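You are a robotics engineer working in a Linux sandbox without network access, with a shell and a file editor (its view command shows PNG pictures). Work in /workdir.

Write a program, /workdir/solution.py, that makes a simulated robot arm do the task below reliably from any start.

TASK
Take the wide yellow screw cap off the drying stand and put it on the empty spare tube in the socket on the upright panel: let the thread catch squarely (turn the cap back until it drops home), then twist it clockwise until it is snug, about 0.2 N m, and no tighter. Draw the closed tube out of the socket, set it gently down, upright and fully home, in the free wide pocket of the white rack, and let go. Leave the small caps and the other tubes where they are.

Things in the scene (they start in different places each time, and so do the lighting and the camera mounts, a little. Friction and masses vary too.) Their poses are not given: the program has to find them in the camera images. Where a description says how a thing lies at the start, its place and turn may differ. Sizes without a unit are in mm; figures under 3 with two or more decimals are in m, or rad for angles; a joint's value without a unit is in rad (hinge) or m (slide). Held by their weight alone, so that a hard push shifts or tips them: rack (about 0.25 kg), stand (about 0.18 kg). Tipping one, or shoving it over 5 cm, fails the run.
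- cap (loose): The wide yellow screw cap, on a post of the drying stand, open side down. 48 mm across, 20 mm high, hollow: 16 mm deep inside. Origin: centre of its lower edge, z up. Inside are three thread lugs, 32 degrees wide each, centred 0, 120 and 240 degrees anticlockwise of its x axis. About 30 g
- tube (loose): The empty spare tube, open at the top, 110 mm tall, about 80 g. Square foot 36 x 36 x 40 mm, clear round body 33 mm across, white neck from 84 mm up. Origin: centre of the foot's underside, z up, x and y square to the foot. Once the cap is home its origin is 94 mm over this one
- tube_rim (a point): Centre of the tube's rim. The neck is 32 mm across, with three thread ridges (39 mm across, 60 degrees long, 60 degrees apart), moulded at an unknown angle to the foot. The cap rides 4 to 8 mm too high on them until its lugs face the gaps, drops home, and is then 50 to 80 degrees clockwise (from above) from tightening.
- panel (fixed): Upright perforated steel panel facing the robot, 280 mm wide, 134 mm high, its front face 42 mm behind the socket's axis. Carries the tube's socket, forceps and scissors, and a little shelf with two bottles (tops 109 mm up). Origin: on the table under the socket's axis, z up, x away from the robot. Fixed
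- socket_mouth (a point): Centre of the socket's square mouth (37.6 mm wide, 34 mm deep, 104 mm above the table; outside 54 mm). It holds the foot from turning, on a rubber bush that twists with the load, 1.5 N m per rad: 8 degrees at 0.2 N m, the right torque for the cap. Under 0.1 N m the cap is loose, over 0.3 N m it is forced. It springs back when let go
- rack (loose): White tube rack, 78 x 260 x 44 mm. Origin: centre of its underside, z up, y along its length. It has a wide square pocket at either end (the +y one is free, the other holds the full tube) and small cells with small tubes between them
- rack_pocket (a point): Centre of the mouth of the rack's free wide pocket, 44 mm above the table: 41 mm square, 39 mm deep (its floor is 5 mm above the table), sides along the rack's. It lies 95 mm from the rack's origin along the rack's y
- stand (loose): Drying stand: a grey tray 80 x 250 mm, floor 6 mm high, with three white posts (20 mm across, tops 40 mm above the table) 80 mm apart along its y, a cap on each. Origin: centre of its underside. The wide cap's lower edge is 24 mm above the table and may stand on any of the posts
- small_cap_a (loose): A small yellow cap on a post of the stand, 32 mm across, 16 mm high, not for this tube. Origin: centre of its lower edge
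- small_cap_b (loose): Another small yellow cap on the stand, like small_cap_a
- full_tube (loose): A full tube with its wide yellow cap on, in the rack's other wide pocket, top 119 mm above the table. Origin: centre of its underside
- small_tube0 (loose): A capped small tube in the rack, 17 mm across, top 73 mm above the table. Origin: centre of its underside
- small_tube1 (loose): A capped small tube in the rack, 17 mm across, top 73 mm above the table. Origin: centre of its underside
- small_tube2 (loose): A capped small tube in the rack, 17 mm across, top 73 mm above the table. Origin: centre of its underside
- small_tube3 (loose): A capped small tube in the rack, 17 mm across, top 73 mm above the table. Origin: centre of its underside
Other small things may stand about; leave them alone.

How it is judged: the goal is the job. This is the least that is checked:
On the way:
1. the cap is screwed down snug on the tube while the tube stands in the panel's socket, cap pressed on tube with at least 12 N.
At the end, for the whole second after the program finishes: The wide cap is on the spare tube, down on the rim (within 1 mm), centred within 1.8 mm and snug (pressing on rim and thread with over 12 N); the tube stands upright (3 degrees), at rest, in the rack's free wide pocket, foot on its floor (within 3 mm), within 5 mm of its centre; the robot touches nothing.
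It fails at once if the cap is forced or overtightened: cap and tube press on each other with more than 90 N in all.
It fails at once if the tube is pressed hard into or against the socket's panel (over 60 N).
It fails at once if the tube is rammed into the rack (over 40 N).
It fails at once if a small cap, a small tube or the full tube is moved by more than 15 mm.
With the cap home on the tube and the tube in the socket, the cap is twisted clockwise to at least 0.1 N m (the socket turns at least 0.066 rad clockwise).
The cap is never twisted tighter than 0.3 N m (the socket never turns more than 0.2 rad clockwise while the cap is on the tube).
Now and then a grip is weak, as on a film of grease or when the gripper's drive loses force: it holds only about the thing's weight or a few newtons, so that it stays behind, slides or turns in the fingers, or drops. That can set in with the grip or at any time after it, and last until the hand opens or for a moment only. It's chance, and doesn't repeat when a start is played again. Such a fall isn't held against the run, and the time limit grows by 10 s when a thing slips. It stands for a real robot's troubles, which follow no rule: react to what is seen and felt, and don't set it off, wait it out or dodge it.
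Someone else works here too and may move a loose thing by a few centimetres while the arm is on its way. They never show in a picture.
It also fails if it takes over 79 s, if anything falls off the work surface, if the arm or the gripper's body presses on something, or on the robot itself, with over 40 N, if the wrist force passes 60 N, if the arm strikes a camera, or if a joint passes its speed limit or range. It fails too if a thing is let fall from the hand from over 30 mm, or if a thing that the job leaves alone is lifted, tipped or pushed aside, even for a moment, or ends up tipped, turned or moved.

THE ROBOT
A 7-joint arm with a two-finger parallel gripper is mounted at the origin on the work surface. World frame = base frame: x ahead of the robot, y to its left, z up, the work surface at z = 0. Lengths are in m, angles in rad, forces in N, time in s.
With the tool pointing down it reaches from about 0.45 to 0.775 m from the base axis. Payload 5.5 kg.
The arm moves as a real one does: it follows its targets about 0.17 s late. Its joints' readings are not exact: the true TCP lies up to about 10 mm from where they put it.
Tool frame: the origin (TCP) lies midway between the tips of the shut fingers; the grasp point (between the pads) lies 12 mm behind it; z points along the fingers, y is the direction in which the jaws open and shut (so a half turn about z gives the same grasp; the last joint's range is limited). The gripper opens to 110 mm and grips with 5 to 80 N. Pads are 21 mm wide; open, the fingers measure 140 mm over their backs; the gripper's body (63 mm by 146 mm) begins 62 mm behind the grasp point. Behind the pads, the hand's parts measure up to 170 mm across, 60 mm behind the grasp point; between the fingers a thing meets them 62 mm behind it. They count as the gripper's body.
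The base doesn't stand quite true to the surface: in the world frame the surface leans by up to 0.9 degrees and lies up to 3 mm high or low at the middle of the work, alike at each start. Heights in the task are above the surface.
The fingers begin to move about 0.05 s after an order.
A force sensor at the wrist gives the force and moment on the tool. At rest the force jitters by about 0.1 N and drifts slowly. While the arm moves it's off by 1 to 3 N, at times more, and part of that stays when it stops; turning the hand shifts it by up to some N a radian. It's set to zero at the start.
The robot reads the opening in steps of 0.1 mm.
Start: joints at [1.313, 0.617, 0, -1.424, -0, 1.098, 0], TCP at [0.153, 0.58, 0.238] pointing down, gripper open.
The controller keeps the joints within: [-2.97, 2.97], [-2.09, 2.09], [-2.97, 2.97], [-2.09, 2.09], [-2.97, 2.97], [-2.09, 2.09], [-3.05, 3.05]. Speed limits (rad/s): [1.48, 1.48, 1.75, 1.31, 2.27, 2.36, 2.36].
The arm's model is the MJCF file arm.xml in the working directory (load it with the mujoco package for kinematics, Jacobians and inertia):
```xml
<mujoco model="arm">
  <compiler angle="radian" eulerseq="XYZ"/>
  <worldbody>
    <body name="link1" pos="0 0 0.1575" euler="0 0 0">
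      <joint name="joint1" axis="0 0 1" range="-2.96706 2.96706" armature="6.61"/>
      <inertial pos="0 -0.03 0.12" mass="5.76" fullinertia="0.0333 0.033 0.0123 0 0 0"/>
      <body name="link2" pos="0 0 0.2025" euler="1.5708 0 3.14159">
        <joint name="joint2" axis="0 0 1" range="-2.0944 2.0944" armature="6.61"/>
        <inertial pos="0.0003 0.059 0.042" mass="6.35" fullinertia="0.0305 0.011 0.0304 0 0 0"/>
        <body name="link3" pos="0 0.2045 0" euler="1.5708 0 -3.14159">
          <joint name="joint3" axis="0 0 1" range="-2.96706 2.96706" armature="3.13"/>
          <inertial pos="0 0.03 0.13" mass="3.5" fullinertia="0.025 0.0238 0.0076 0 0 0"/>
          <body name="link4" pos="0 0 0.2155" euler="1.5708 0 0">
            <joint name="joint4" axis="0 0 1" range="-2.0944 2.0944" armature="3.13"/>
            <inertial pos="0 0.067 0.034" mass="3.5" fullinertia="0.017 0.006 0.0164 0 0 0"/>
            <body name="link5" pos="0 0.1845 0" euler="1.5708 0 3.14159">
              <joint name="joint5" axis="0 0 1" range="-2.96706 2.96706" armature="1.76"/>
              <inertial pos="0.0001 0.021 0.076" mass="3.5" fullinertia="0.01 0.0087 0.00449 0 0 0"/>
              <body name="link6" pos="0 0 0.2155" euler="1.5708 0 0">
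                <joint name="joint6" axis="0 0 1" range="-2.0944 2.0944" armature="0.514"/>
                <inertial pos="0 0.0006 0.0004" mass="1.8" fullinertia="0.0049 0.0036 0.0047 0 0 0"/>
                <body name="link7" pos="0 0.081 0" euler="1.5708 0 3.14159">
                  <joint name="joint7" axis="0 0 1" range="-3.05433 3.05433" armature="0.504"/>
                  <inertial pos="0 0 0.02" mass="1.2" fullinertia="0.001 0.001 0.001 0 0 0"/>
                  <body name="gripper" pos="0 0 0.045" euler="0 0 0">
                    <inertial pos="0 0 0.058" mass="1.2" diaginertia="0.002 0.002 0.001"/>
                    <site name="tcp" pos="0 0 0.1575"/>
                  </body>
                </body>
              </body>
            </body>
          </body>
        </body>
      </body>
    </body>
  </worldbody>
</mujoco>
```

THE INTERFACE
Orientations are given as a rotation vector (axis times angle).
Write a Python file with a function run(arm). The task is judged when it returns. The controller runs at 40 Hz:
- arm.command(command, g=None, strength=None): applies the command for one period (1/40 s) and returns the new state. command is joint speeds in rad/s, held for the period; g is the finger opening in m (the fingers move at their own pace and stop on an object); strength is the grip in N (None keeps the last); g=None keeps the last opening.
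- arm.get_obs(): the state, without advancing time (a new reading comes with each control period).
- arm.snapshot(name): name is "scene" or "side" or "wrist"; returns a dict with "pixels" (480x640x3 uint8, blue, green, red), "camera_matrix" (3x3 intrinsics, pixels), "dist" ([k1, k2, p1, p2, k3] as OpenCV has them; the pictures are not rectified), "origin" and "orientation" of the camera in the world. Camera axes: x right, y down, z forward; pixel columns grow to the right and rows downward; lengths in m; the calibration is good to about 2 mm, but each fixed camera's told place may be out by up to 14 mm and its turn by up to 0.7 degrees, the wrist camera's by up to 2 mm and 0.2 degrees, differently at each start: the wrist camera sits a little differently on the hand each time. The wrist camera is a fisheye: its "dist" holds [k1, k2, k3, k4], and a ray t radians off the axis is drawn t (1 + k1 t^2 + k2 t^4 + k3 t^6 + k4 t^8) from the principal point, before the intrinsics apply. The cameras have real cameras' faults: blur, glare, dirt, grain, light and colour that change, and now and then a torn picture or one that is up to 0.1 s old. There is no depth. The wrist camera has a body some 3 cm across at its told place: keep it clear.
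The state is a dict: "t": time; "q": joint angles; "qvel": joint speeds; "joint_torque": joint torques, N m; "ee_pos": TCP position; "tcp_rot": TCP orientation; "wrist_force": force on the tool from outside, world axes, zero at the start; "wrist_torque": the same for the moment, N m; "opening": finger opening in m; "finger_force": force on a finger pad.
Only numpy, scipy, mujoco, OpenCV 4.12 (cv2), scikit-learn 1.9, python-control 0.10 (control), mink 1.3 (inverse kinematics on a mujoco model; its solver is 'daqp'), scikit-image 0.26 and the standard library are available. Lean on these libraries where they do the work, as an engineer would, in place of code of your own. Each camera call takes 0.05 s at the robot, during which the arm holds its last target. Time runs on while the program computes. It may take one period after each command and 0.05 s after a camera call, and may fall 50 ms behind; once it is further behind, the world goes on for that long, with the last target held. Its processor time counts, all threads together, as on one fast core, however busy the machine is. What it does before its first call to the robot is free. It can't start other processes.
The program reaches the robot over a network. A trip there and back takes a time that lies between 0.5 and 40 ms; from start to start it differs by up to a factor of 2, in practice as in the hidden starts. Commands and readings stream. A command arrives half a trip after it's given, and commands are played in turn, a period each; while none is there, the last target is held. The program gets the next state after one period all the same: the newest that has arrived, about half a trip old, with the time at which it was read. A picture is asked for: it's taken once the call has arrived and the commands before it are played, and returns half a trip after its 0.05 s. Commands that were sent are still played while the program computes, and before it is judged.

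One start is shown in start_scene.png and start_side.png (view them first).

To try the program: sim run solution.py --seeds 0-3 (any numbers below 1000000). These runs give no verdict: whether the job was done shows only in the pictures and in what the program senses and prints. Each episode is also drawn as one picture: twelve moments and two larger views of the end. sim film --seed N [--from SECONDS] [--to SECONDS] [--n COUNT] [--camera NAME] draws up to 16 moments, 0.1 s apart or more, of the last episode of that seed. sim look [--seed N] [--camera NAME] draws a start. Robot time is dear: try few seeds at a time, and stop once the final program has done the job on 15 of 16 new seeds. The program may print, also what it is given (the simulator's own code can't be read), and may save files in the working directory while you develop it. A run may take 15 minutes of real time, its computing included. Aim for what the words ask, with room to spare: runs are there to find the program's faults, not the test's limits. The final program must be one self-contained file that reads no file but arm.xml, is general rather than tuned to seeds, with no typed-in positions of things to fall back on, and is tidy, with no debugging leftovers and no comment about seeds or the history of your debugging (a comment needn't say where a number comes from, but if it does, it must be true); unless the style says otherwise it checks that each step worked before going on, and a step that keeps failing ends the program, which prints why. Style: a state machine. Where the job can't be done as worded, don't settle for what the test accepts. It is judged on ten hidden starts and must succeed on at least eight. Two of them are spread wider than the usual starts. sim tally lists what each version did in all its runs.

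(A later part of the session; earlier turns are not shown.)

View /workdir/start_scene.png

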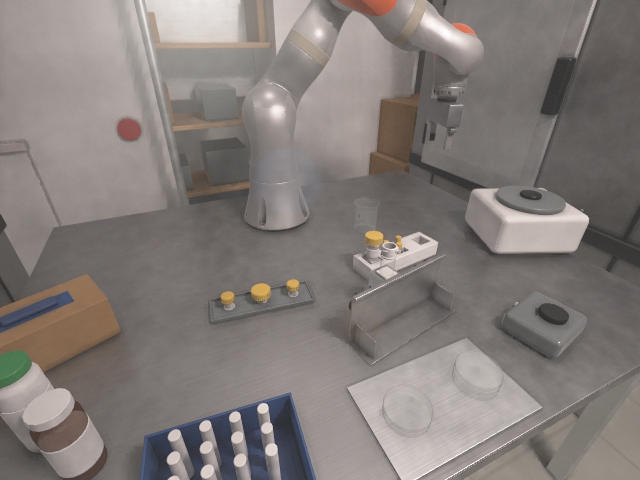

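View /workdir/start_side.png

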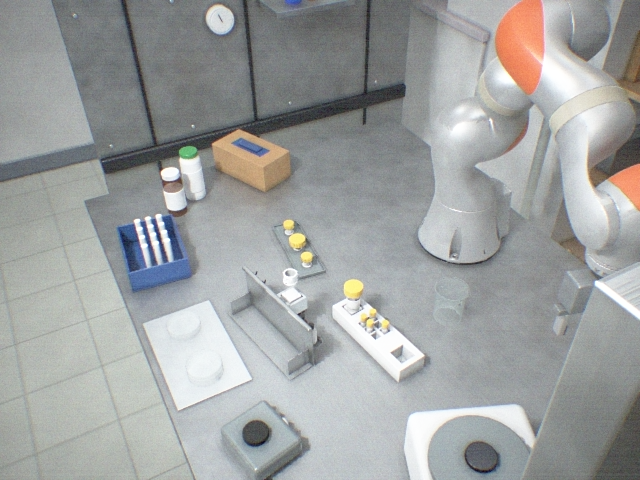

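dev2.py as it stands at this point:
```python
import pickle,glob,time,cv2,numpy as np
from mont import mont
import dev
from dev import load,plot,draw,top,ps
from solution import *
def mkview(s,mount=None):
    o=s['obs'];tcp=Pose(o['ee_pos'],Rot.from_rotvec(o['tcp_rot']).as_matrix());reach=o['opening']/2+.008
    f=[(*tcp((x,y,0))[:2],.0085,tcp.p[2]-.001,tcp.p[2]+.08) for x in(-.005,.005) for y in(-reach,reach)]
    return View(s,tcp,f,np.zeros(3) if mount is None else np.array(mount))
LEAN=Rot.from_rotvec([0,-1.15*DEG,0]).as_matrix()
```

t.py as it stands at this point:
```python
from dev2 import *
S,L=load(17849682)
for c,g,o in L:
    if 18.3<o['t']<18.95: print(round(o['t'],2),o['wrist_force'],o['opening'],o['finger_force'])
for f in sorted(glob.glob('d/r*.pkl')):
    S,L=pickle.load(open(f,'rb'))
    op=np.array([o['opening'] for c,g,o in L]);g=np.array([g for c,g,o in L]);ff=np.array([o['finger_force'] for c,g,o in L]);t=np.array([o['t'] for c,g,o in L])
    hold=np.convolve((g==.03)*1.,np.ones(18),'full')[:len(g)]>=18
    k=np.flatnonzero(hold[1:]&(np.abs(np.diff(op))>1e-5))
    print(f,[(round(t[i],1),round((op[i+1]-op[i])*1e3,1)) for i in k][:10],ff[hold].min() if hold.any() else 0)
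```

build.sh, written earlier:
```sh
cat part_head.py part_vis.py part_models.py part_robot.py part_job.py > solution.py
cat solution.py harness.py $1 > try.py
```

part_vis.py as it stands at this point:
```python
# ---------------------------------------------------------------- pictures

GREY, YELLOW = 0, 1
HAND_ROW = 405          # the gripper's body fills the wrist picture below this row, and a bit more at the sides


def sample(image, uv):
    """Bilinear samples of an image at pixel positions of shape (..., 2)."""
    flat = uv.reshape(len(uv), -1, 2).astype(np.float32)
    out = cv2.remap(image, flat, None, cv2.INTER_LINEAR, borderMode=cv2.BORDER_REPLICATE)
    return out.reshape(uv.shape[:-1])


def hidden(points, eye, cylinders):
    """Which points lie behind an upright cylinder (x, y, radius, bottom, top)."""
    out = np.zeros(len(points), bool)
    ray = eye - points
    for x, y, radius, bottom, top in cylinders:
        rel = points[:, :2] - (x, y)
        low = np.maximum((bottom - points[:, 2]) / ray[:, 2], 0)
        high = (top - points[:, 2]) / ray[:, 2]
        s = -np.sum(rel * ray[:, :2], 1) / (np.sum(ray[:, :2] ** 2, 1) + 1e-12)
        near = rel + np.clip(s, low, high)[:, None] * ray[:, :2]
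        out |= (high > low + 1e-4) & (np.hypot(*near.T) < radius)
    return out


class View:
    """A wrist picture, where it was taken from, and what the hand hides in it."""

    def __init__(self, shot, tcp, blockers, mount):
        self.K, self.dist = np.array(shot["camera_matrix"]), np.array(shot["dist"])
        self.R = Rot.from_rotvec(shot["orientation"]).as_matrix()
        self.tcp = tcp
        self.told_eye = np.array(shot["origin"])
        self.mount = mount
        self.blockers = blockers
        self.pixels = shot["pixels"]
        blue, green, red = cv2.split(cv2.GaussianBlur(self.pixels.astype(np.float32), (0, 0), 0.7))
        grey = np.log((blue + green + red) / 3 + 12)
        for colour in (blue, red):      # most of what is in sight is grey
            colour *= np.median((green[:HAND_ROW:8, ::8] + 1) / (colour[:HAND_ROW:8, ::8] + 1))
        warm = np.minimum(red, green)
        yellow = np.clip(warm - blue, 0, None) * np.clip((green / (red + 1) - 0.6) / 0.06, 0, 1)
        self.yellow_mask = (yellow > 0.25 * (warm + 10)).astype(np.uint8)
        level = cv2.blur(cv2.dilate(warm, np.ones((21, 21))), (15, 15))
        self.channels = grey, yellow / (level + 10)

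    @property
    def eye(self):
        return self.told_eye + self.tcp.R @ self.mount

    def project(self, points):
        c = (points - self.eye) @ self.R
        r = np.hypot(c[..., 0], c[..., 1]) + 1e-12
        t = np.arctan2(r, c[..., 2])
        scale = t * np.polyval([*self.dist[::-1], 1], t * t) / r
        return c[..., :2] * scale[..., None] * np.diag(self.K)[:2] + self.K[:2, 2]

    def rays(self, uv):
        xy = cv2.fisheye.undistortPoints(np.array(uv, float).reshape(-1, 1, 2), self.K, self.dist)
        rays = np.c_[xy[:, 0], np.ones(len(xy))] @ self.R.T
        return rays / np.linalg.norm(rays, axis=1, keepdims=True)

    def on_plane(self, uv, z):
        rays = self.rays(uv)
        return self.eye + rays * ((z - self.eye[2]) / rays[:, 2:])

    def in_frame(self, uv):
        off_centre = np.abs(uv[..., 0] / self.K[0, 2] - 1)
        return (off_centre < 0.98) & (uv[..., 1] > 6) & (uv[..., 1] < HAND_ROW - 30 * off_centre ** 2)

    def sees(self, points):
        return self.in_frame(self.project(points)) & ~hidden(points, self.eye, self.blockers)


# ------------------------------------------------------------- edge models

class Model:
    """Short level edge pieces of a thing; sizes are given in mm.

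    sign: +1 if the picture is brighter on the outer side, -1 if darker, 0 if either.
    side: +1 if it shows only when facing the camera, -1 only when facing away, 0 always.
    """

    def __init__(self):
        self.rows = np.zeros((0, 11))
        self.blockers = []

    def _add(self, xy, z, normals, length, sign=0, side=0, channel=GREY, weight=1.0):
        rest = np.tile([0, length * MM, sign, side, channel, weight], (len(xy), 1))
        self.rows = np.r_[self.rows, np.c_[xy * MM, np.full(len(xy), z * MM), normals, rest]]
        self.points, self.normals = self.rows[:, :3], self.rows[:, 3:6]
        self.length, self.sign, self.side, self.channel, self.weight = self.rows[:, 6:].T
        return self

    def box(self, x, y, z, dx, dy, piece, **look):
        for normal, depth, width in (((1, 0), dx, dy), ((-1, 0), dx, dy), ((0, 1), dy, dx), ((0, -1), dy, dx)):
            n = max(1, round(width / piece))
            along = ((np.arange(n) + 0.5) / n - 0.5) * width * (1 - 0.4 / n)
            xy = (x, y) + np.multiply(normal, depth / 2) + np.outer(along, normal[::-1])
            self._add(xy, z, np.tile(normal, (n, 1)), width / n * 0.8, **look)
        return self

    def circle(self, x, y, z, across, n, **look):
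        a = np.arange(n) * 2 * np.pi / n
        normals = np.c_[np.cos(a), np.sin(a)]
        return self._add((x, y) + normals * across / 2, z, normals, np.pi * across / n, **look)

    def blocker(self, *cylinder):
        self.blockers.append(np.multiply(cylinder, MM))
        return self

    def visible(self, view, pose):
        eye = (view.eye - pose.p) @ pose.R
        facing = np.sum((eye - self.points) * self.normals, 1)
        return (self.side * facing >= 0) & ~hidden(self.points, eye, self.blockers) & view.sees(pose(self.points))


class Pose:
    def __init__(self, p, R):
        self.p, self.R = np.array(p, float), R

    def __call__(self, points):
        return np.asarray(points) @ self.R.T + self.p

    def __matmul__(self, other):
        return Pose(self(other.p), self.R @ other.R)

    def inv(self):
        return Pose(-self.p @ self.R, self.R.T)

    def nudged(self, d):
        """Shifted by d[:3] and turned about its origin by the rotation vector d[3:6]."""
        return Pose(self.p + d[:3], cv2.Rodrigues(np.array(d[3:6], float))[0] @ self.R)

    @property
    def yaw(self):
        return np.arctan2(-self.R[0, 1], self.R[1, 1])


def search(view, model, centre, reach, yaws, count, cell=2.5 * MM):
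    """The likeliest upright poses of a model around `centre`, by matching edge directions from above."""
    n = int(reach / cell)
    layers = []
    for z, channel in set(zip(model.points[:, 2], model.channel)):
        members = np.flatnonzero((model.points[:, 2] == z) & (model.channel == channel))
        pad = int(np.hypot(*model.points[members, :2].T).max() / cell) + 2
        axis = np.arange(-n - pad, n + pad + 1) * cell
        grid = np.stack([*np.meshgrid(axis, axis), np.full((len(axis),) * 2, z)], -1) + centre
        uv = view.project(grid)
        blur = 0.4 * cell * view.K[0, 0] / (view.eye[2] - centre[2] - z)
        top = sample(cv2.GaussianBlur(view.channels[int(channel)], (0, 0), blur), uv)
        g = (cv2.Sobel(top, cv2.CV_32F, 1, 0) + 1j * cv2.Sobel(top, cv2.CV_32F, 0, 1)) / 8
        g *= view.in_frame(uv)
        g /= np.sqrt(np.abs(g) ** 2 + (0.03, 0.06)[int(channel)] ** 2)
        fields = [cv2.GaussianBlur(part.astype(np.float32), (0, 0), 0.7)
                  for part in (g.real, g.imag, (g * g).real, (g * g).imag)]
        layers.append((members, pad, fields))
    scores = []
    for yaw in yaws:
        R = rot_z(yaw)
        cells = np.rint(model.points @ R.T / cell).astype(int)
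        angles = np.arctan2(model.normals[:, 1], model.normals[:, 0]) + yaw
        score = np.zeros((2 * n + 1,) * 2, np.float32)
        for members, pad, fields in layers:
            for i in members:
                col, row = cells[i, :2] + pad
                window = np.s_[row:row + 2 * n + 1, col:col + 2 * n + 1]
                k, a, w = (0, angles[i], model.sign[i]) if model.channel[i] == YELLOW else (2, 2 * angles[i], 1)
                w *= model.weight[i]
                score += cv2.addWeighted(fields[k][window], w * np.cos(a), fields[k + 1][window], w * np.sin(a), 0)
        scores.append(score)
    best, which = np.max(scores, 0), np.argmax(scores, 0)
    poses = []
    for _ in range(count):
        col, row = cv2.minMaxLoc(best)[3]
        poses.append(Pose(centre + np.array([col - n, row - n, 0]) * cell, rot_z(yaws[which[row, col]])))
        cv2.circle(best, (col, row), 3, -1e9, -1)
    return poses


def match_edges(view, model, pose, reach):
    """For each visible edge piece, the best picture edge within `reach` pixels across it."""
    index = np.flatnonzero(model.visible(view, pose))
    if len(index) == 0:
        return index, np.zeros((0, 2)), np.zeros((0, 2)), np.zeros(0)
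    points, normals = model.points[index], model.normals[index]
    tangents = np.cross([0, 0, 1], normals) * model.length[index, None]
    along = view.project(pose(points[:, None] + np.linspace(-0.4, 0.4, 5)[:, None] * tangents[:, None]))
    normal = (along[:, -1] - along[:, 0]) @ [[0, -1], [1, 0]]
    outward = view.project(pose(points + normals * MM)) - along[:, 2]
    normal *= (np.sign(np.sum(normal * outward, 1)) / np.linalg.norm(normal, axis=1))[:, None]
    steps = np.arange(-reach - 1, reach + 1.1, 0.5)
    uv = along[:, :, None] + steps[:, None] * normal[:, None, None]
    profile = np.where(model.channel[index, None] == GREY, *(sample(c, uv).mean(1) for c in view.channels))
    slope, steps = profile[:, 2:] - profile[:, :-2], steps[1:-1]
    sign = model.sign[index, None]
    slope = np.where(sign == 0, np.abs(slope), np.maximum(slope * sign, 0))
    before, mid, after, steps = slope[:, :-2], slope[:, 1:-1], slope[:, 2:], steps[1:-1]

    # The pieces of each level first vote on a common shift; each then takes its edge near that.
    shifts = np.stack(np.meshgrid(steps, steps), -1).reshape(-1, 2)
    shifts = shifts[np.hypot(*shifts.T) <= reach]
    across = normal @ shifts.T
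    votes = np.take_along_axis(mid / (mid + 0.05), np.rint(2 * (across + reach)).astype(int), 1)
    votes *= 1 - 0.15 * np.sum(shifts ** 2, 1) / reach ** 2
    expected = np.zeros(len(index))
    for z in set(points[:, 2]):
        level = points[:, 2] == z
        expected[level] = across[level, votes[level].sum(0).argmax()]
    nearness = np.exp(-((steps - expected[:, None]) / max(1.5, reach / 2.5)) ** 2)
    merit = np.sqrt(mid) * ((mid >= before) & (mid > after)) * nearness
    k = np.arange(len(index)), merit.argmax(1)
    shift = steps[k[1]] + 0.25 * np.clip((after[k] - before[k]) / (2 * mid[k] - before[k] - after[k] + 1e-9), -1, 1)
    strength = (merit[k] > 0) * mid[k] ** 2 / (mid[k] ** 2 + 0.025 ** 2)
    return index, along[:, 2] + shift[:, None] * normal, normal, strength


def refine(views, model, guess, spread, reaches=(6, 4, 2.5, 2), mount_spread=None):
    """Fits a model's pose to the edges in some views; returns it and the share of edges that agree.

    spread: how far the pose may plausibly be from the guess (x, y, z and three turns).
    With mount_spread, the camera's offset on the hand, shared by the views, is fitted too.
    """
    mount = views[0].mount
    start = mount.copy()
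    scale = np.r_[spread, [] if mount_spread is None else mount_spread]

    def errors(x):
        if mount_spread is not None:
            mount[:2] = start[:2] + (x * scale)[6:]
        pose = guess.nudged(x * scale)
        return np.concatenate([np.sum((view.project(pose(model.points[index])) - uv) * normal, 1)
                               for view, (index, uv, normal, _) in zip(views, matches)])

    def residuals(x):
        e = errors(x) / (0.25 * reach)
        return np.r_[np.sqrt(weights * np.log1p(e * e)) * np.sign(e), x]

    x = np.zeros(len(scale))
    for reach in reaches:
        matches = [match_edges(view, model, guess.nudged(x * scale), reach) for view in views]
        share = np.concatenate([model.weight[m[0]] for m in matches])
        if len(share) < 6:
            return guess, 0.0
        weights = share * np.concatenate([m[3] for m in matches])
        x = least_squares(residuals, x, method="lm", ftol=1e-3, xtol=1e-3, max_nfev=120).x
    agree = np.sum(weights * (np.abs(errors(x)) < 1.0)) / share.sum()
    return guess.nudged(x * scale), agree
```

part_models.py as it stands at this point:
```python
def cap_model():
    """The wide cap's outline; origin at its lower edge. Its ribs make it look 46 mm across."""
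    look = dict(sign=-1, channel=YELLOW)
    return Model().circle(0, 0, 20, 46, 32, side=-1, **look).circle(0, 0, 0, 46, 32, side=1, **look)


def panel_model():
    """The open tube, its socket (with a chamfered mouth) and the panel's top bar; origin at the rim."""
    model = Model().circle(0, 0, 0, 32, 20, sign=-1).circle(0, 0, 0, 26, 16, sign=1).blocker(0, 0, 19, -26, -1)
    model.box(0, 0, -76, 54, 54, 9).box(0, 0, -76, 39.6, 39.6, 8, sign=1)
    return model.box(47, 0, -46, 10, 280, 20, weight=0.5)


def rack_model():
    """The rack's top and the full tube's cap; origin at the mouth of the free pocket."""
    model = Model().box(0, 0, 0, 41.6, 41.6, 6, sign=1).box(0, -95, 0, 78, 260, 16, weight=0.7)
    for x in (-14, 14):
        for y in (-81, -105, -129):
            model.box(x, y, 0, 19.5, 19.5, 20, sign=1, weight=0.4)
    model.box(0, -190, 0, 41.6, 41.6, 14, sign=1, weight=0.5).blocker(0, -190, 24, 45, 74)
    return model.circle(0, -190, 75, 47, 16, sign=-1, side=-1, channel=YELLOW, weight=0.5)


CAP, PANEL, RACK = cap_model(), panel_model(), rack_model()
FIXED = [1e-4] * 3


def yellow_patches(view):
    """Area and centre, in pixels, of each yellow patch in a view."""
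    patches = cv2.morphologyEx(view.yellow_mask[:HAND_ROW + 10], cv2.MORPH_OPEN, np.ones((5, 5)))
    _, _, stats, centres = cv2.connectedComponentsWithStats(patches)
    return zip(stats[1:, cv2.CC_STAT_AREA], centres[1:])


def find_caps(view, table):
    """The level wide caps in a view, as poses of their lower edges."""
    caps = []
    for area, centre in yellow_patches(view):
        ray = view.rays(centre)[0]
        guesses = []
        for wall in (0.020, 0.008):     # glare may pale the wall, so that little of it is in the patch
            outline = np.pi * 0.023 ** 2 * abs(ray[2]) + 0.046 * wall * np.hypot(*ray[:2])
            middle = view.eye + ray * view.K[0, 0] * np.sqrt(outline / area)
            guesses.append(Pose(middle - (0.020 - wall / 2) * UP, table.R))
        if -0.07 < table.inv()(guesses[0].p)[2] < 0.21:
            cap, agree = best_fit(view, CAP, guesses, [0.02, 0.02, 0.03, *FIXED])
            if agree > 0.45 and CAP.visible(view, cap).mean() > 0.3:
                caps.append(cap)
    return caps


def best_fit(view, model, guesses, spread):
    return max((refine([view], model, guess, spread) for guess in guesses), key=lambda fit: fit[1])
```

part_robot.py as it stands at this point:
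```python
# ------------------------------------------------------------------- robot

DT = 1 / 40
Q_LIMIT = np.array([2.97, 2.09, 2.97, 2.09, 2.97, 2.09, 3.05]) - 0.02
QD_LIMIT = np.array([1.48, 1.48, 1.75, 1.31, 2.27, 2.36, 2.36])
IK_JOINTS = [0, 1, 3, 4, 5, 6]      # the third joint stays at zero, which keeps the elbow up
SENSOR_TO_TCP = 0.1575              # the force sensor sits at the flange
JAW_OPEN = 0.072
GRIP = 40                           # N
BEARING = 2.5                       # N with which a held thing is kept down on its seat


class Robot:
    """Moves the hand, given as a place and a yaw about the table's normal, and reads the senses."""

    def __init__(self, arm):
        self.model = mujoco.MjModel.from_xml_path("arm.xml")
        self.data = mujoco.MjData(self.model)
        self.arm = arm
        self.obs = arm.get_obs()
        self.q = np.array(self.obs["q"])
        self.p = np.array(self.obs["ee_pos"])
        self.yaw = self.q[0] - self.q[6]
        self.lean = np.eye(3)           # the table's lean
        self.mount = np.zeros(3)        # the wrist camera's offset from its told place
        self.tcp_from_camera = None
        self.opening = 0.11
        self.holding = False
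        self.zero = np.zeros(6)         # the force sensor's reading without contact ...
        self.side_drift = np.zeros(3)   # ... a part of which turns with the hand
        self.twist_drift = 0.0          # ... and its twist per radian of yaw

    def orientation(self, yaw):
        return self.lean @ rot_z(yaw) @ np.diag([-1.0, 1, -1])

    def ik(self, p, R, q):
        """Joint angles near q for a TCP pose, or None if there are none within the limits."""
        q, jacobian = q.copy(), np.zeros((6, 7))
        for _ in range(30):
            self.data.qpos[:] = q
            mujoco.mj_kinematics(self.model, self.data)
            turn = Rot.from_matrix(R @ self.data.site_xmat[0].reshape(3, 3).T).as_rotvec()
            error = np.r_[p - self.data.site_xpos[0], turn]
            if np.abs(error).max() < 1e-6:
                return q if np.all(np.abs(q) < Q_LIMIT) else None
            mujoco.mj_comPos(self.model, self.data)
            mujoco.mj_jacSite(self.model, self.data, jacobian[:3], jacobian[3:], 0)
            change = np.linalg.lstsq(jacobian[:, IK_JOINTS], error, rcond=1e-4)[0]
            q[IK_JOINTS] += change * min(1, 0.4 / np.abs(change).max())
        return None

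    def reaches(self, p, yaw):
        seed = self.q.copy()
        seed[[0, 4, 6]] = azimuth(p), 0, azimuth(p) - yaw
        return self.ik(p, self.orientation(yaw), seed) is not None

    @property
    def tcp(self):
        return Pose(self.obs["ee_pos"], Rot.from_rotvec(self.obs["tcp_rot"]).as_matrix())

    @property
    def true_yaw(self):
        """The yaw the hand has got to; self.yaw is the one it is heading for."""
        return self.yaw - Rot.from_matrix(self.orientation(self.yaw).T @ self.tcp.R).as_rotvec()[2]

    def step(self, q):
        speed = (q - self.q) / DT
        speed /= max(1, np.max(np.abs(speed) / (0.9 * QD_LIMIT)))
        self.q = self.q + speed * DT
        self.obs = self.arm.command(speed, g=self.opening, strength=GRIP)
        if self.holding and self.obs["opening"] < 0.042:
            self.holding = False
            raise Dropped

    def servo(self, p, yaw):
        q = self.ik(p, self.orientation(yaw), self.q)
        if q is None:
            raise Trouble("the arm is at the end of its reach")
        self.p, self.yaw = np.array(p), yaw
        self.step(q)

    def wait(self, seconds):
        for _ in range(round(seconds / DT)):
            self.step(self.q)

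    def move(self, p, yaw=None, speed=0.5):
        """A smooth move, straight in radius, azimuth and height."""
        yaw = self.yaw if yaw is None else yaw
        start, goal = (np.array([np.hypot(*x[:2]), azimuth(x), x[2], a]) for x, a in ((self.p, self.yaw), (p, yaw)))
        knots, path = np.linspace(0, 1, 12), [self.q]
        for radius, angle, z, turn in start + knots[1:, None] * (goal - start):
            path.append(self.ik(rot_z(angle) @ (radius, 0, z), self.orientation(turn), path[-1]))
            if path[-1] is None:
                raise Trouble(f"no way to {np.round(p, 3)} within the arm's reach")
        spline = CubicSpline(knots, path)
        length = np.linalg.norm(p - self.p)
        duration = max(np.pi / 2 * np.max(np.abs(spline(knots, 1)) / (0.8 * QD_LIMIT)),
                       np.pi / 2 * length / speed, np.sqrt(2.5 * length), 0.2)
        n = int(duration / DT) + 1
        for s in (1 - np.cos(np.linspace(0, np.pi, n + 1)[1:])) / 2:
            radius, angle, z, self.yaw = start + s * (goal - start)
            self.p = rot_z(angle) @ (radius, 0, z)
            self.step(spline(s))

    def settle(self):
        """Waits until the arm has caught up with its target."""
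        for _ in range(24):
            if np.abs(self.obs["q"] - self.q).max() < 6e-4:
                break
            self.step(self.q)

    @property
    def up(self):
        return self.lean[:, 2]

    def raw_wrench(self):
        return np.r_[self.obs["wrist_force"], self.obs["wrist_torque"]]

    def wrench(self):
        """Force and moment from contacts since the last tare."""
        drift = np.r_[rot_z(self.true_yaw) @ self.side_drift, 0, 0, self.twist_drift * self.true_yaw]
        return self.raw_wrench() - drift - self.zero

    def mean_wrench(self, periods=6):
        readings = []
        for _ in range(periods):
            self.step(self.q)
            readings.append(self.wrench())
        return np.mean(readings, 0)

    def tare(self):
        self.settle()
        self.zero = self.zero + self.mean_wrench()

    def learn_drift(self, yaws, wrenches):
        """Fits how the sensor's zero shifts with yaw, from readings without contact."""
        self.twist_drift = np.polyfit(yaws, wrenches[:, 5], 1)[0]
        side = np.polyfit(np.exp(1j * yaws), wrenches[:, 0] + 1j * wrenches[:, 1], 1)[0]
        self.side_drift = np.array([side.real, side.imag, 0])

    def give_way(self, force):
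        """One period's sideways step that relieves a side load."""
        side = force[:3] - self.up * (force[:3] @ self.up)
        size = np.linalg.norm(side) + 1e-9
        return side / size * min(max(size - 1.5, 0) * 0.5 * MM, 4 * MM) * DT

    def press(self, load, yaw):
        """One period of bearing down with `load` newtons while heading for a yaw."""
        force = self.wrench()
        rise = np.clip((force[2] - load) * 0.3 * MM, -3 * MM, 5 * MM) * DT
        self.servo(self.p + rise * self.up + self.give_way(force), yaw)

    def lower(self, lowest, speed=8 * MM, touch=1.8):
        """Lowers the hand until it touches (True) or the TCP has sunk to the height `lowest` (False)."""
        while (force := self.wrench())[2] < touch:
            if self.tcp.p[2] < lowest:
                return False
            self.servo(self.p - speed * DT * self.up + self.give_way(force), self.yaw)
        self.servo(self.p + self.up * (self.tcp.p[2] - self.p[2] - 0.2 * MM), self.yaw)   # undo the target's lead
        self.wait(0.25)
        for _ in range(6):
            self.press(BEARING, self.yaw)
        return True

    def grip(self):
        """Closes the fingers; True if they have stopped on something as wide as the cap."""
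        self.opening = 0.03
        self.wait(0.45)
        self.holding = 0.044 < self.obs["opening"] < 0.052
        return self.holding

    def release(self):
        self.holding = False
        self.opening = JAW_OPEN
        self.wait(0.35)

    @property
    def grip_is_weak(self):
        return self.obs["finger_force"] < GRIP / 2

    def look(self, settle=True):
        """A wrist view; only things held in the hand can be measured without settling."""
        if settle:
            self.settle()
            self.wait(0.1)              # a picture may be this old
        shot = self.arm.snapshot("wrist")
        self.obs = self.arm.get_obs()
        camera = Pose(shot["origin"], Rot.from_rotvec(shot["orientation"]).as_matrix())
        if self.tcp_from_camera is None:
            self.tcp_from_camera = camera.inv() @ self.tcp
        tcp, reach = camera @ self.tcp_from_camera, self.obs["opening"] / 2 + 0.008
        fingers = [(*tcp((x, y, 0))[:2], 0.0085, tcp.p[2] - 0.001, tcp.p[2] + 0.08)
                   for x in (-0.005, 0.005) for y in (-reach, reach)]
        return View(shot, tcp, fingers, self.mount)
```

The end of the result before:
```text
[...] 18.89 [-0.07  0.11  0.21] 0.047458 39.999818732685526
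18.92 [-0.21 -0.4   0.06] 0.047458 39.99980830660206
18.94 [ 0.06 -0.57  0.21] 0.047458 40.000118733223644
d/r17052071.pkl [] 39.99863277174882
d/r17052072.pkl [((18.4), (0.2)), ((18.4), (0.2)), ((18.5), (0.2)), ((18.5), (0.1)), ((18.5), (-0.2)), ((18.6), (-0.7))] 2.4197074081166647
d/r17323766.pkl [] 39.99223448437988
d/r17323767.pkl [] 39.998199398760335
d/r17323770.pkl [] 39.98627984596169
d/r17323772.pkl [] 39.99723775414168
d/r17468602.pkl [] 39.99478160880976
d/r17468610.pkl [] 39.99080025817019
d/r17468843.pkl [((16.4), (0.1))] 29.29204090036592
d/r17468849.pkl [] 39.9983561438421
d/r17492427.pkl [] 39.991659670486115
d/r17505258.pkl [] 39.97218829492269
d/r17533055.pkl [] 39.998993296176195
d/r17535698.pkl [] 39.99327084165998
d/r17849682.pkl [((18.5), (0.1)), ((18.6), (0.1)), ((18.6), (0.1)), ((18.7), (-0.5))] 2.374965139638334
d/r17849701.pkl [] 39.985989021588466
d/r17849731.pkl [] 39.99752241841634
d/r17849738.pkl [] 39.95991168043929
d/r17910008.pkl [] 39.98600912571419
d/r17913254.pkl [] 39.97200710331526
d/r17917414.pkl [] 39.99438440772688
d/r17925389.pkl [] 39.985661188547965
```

```bash
cd /workdir; python - <<'E'
s=open('part_vis.py').read()
a=s.index("        warm = np.minimum(red, green)"); b=s.index("    @property\n    def eye")
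s=s[:a]+"""        # Colour differences survive a veil of glare; the second term shuts out orange and brown.
        red, green = red - blue, green - blue
        yellow = np.clip(np.minimum(np.minimum(red, green), cv2.blur(5 * green - 2.6 * red, (3, 3))), 0, None)
        self.saturation = yellow / (yellow + blue + 10)
        nearby = cv2.blur(cv2.dilate(yellow, np.ones((15, 15))), (15, 15))
        self.channels = grey, 0.6 * yellow / (nearby + 12)

"""+s[b:]
s=s.replace("""    def __init__(self):
        self.rows""","""    def __init__(self, roughness=0.0):
        self.roughness = roughness * MM     # how far a true edge may stray from the model's
        self.rows""")
s=s.replace("""    agree = np.sum(weights * (np.abs(errors(x)) < 1.0)) / share.sum()
""","""    tolerance = max(1.0, model.roughness * views[0].K[0, 0] / np.linalg.norm(guess.p - views[0].eye))
    agree = np.sum(weights * (np.abs(errors(x)) < tolerance)) / share.sum()
""")
open('part_vis.py','w').write(s)
s=open('part_models.py').read()
s=s.replace("return Model().circle(0, 0, 20","return Model(0.8).circle(0, 0, 20")
s=s.replace("def yellow_patches(view):","def yellow_patches(view, saturation):").replace("view.yellow_mask[:HAND_ROW + 10]","np.uint8(view.saturation[:HAND_ROW + 10] > saturation)")
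s=s.replace("""    for area, centre in yellow_patches(view):
        ray = view.rays(centre)[0]
""","""    for area, centre in chain(*(yellow_patches(view, saturation) for saturation in (0.24, 0.13, 0.07))):
        ray = view.rays(centre)[0]
        if any(np.linalg.norm(np.cross(cap.p + 0.01 * UP - view.eye, ray)) < 0.02 for cap in caps):
            continue
""").replace("if agree > 0.45 and CAP","if agree > 0.55 and CAP")
open('part_models.py','w').write(s)
s=open('part_robot.py').read()
s=s.replace("""0.0085, tcp.p[2] - 0.001""","""0.0105, tcp.p[2] - 0.001""")
open('part_robot.py','w').write(s)
E
sed -i 's/,.0085,/,.0105,/' dev2.py; sh build.sh
cat > t.py <<'E'
from dev2 import *
T=Pose((.57,0,.003),LEAN)
for f in sorted(glob.glob('d/r*.pkl')):
    S,L=pickle.load(open(f,'rb')); ref=None; out=[]; ov=[]; near=[]; tt=0
    for s in S:
        o=s['obs']; v=mkview(s)
        if o['ee_pos'][2]>.38:
            t=time.time(); ov.append([int(T.inv()(c.p)[2]*1e3) for c in find_caps(v,T)]); tt=max(tt,time.time()-t)
        elif .044<o['opening']<.05:
            c,a=refine([v],CAP,Pose(v.tcp((0,0,.001) if ref is None else ref),LEAN),[.005]*3+FIXED,(10,5,2))
            h=v.tcp.inv()(c.p); e=v.tcp.inv()(v.eye); k=e+(h-e)*(.001-e[2])/(h[2]-e[2])
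            if ref is None: ref=k; h0=h[2]
            out.append([*((k-ref)[:2]*1e3),(h[2]-h0)*1e3,a])
        elif .06<o['opening']<.08: near.append(len(find_caps(v,T)))
    out=np.array(out); print(f[3:-4],ov,round(tt,2),near,'| maxdev',np.abs(out[:,:3]).max(0),'min agree %.2f'%out[:,3].min(),'h0 %.1f'%(h0*1e3))
E
OMP_NUM_THREADS=1 python t.py
```

```text
17052071 [[100, 19], [26, 96]] 0.09 [2, 2, 1] | maxdev [0.14 0.14 0.58] min agree 0.75 h0 0.6
17052072 [[103, 23], [25, 103]] 0.09 [3, 3, 2] | maxdev [1.2  0.15 2.67] min agree 0.77 h0 -1.4
17323766 [[103, 23], [25, 103]] 0.09 [3, 3, 1] | maxdev [0.31 0.23 0.89] min agree 0.71 h0 2.6
17323767 [[104], [21, 108]] 0.06 [2, 1, 2] | maxdev [0.18 0.26 0.75] min agree 0.81 h0 1.8
17323770 [[103, 18], [106, 23]] 0.11 [2, 2, 1] | maxdev [0.19 0.32 0.88] min agree 0.60 h0 1.6
17323772 [[100, 19], [26, 96]] 0.09 [3, 2, 1] | maxdev [0.2  0.23 1.2 ] min agree 0.78 h0 1.9
17468602 [[25], [13, 101]] 0.12 [2, 1, 1] | maxdev [0.24 0.38 1.03] min agree 0.77 h0 1.6
17468610 [[101], [21, 103, -201]] 0.1 [2, 2, 2, 2, 2] | maxdev [0.41 0.19 1.2 ] min agree 0.80 h0 2.6
17468843 [[29], [31, 111], [105]] 0.11 [3, 3, 2] | maxdev [0.3  0.06 2.46] min agree 0.82 h0 1.9
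17468849 [[115, 15], [113, 24]] 0.07 [2, 2, 3] | maxdev [0.06 0.16 1.32] min agree 0.79 h0 1.5
17492427 [[6], [23], [90]] 0.12 [3, 3, 1] | maxdev [0.41 0.08 1.36] min agree 0.75 h0 2.8
17505258 [[26], [11], [111]] 0.05 [3, 3, 2, 2, 2] | maxdev [0.27 0.41 1.43] min agree 0.80 h0 1.6
17533055 [[101, 16], [21, -210]] 0.13 [2, 2, 3] | maxdev [0.19 0.17 0.88] min agree 0.83 h0 2.2
17535698 [[25], [28, 127], [105, 21]] 0.12 [3, 2, 1] | maxdev [0.24 0.15 0.39] min agree 0.81 h0 3.0
17849682 [[27], [25, 110], [121, 24]] 0.09 [3, 3, 3, 3, 1] | maxdev [ 5.69  5.89 12.05] min agree 0.10 h0 2.6
17849701 [[14], [22, -197], [97, 24]] 0.06 [2, 2, 2, 1] | maxdev [5.44 7.51 8.81] min agree 0.09 h0 2.2
17849731 [[106, 30], [40, 107]] 0.04 [3, 3, 2, 1] | maxdev [4.75 2.29 8.82] min agree 0.10 h0 2.4
17849738 [[104, 17], [105, 25]] 0.1 [3, 3, 3, 1] | maxdev [5.03 1.07 9.97] min agree 0.12 h0 2.0
17910008 [[107, 17], [114, 25]] 0.07 [2, 2, 1, 1] | maxdev [5.27 6.6  9.88] min agree 0.40 h0 2.5
17913254 [[29, -189, -189], [132, 25], [109, 49]] 0.18 [3, 3, 2] | maxdev [3.75 9.29 4.65] min agree 0.16 h0 2.0
17917414 [[18], [40, 105]] 0.07 [3, 3, 3, 2, 2, 4, 2, 2, 4, 2, 2, 3, 2, 2, 4, 2, 2, 4, 2, 2, 4] | maxdev [2.87 0.37 2.27] min agree 0.14 h0 2.2
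17925389 [[29], [21], [92], [25], [112, 18]] 0.13 [1, 1, 1, 1] | maxdev [5.   4.3  8.51] min agree 0.07 h0 2.2
```

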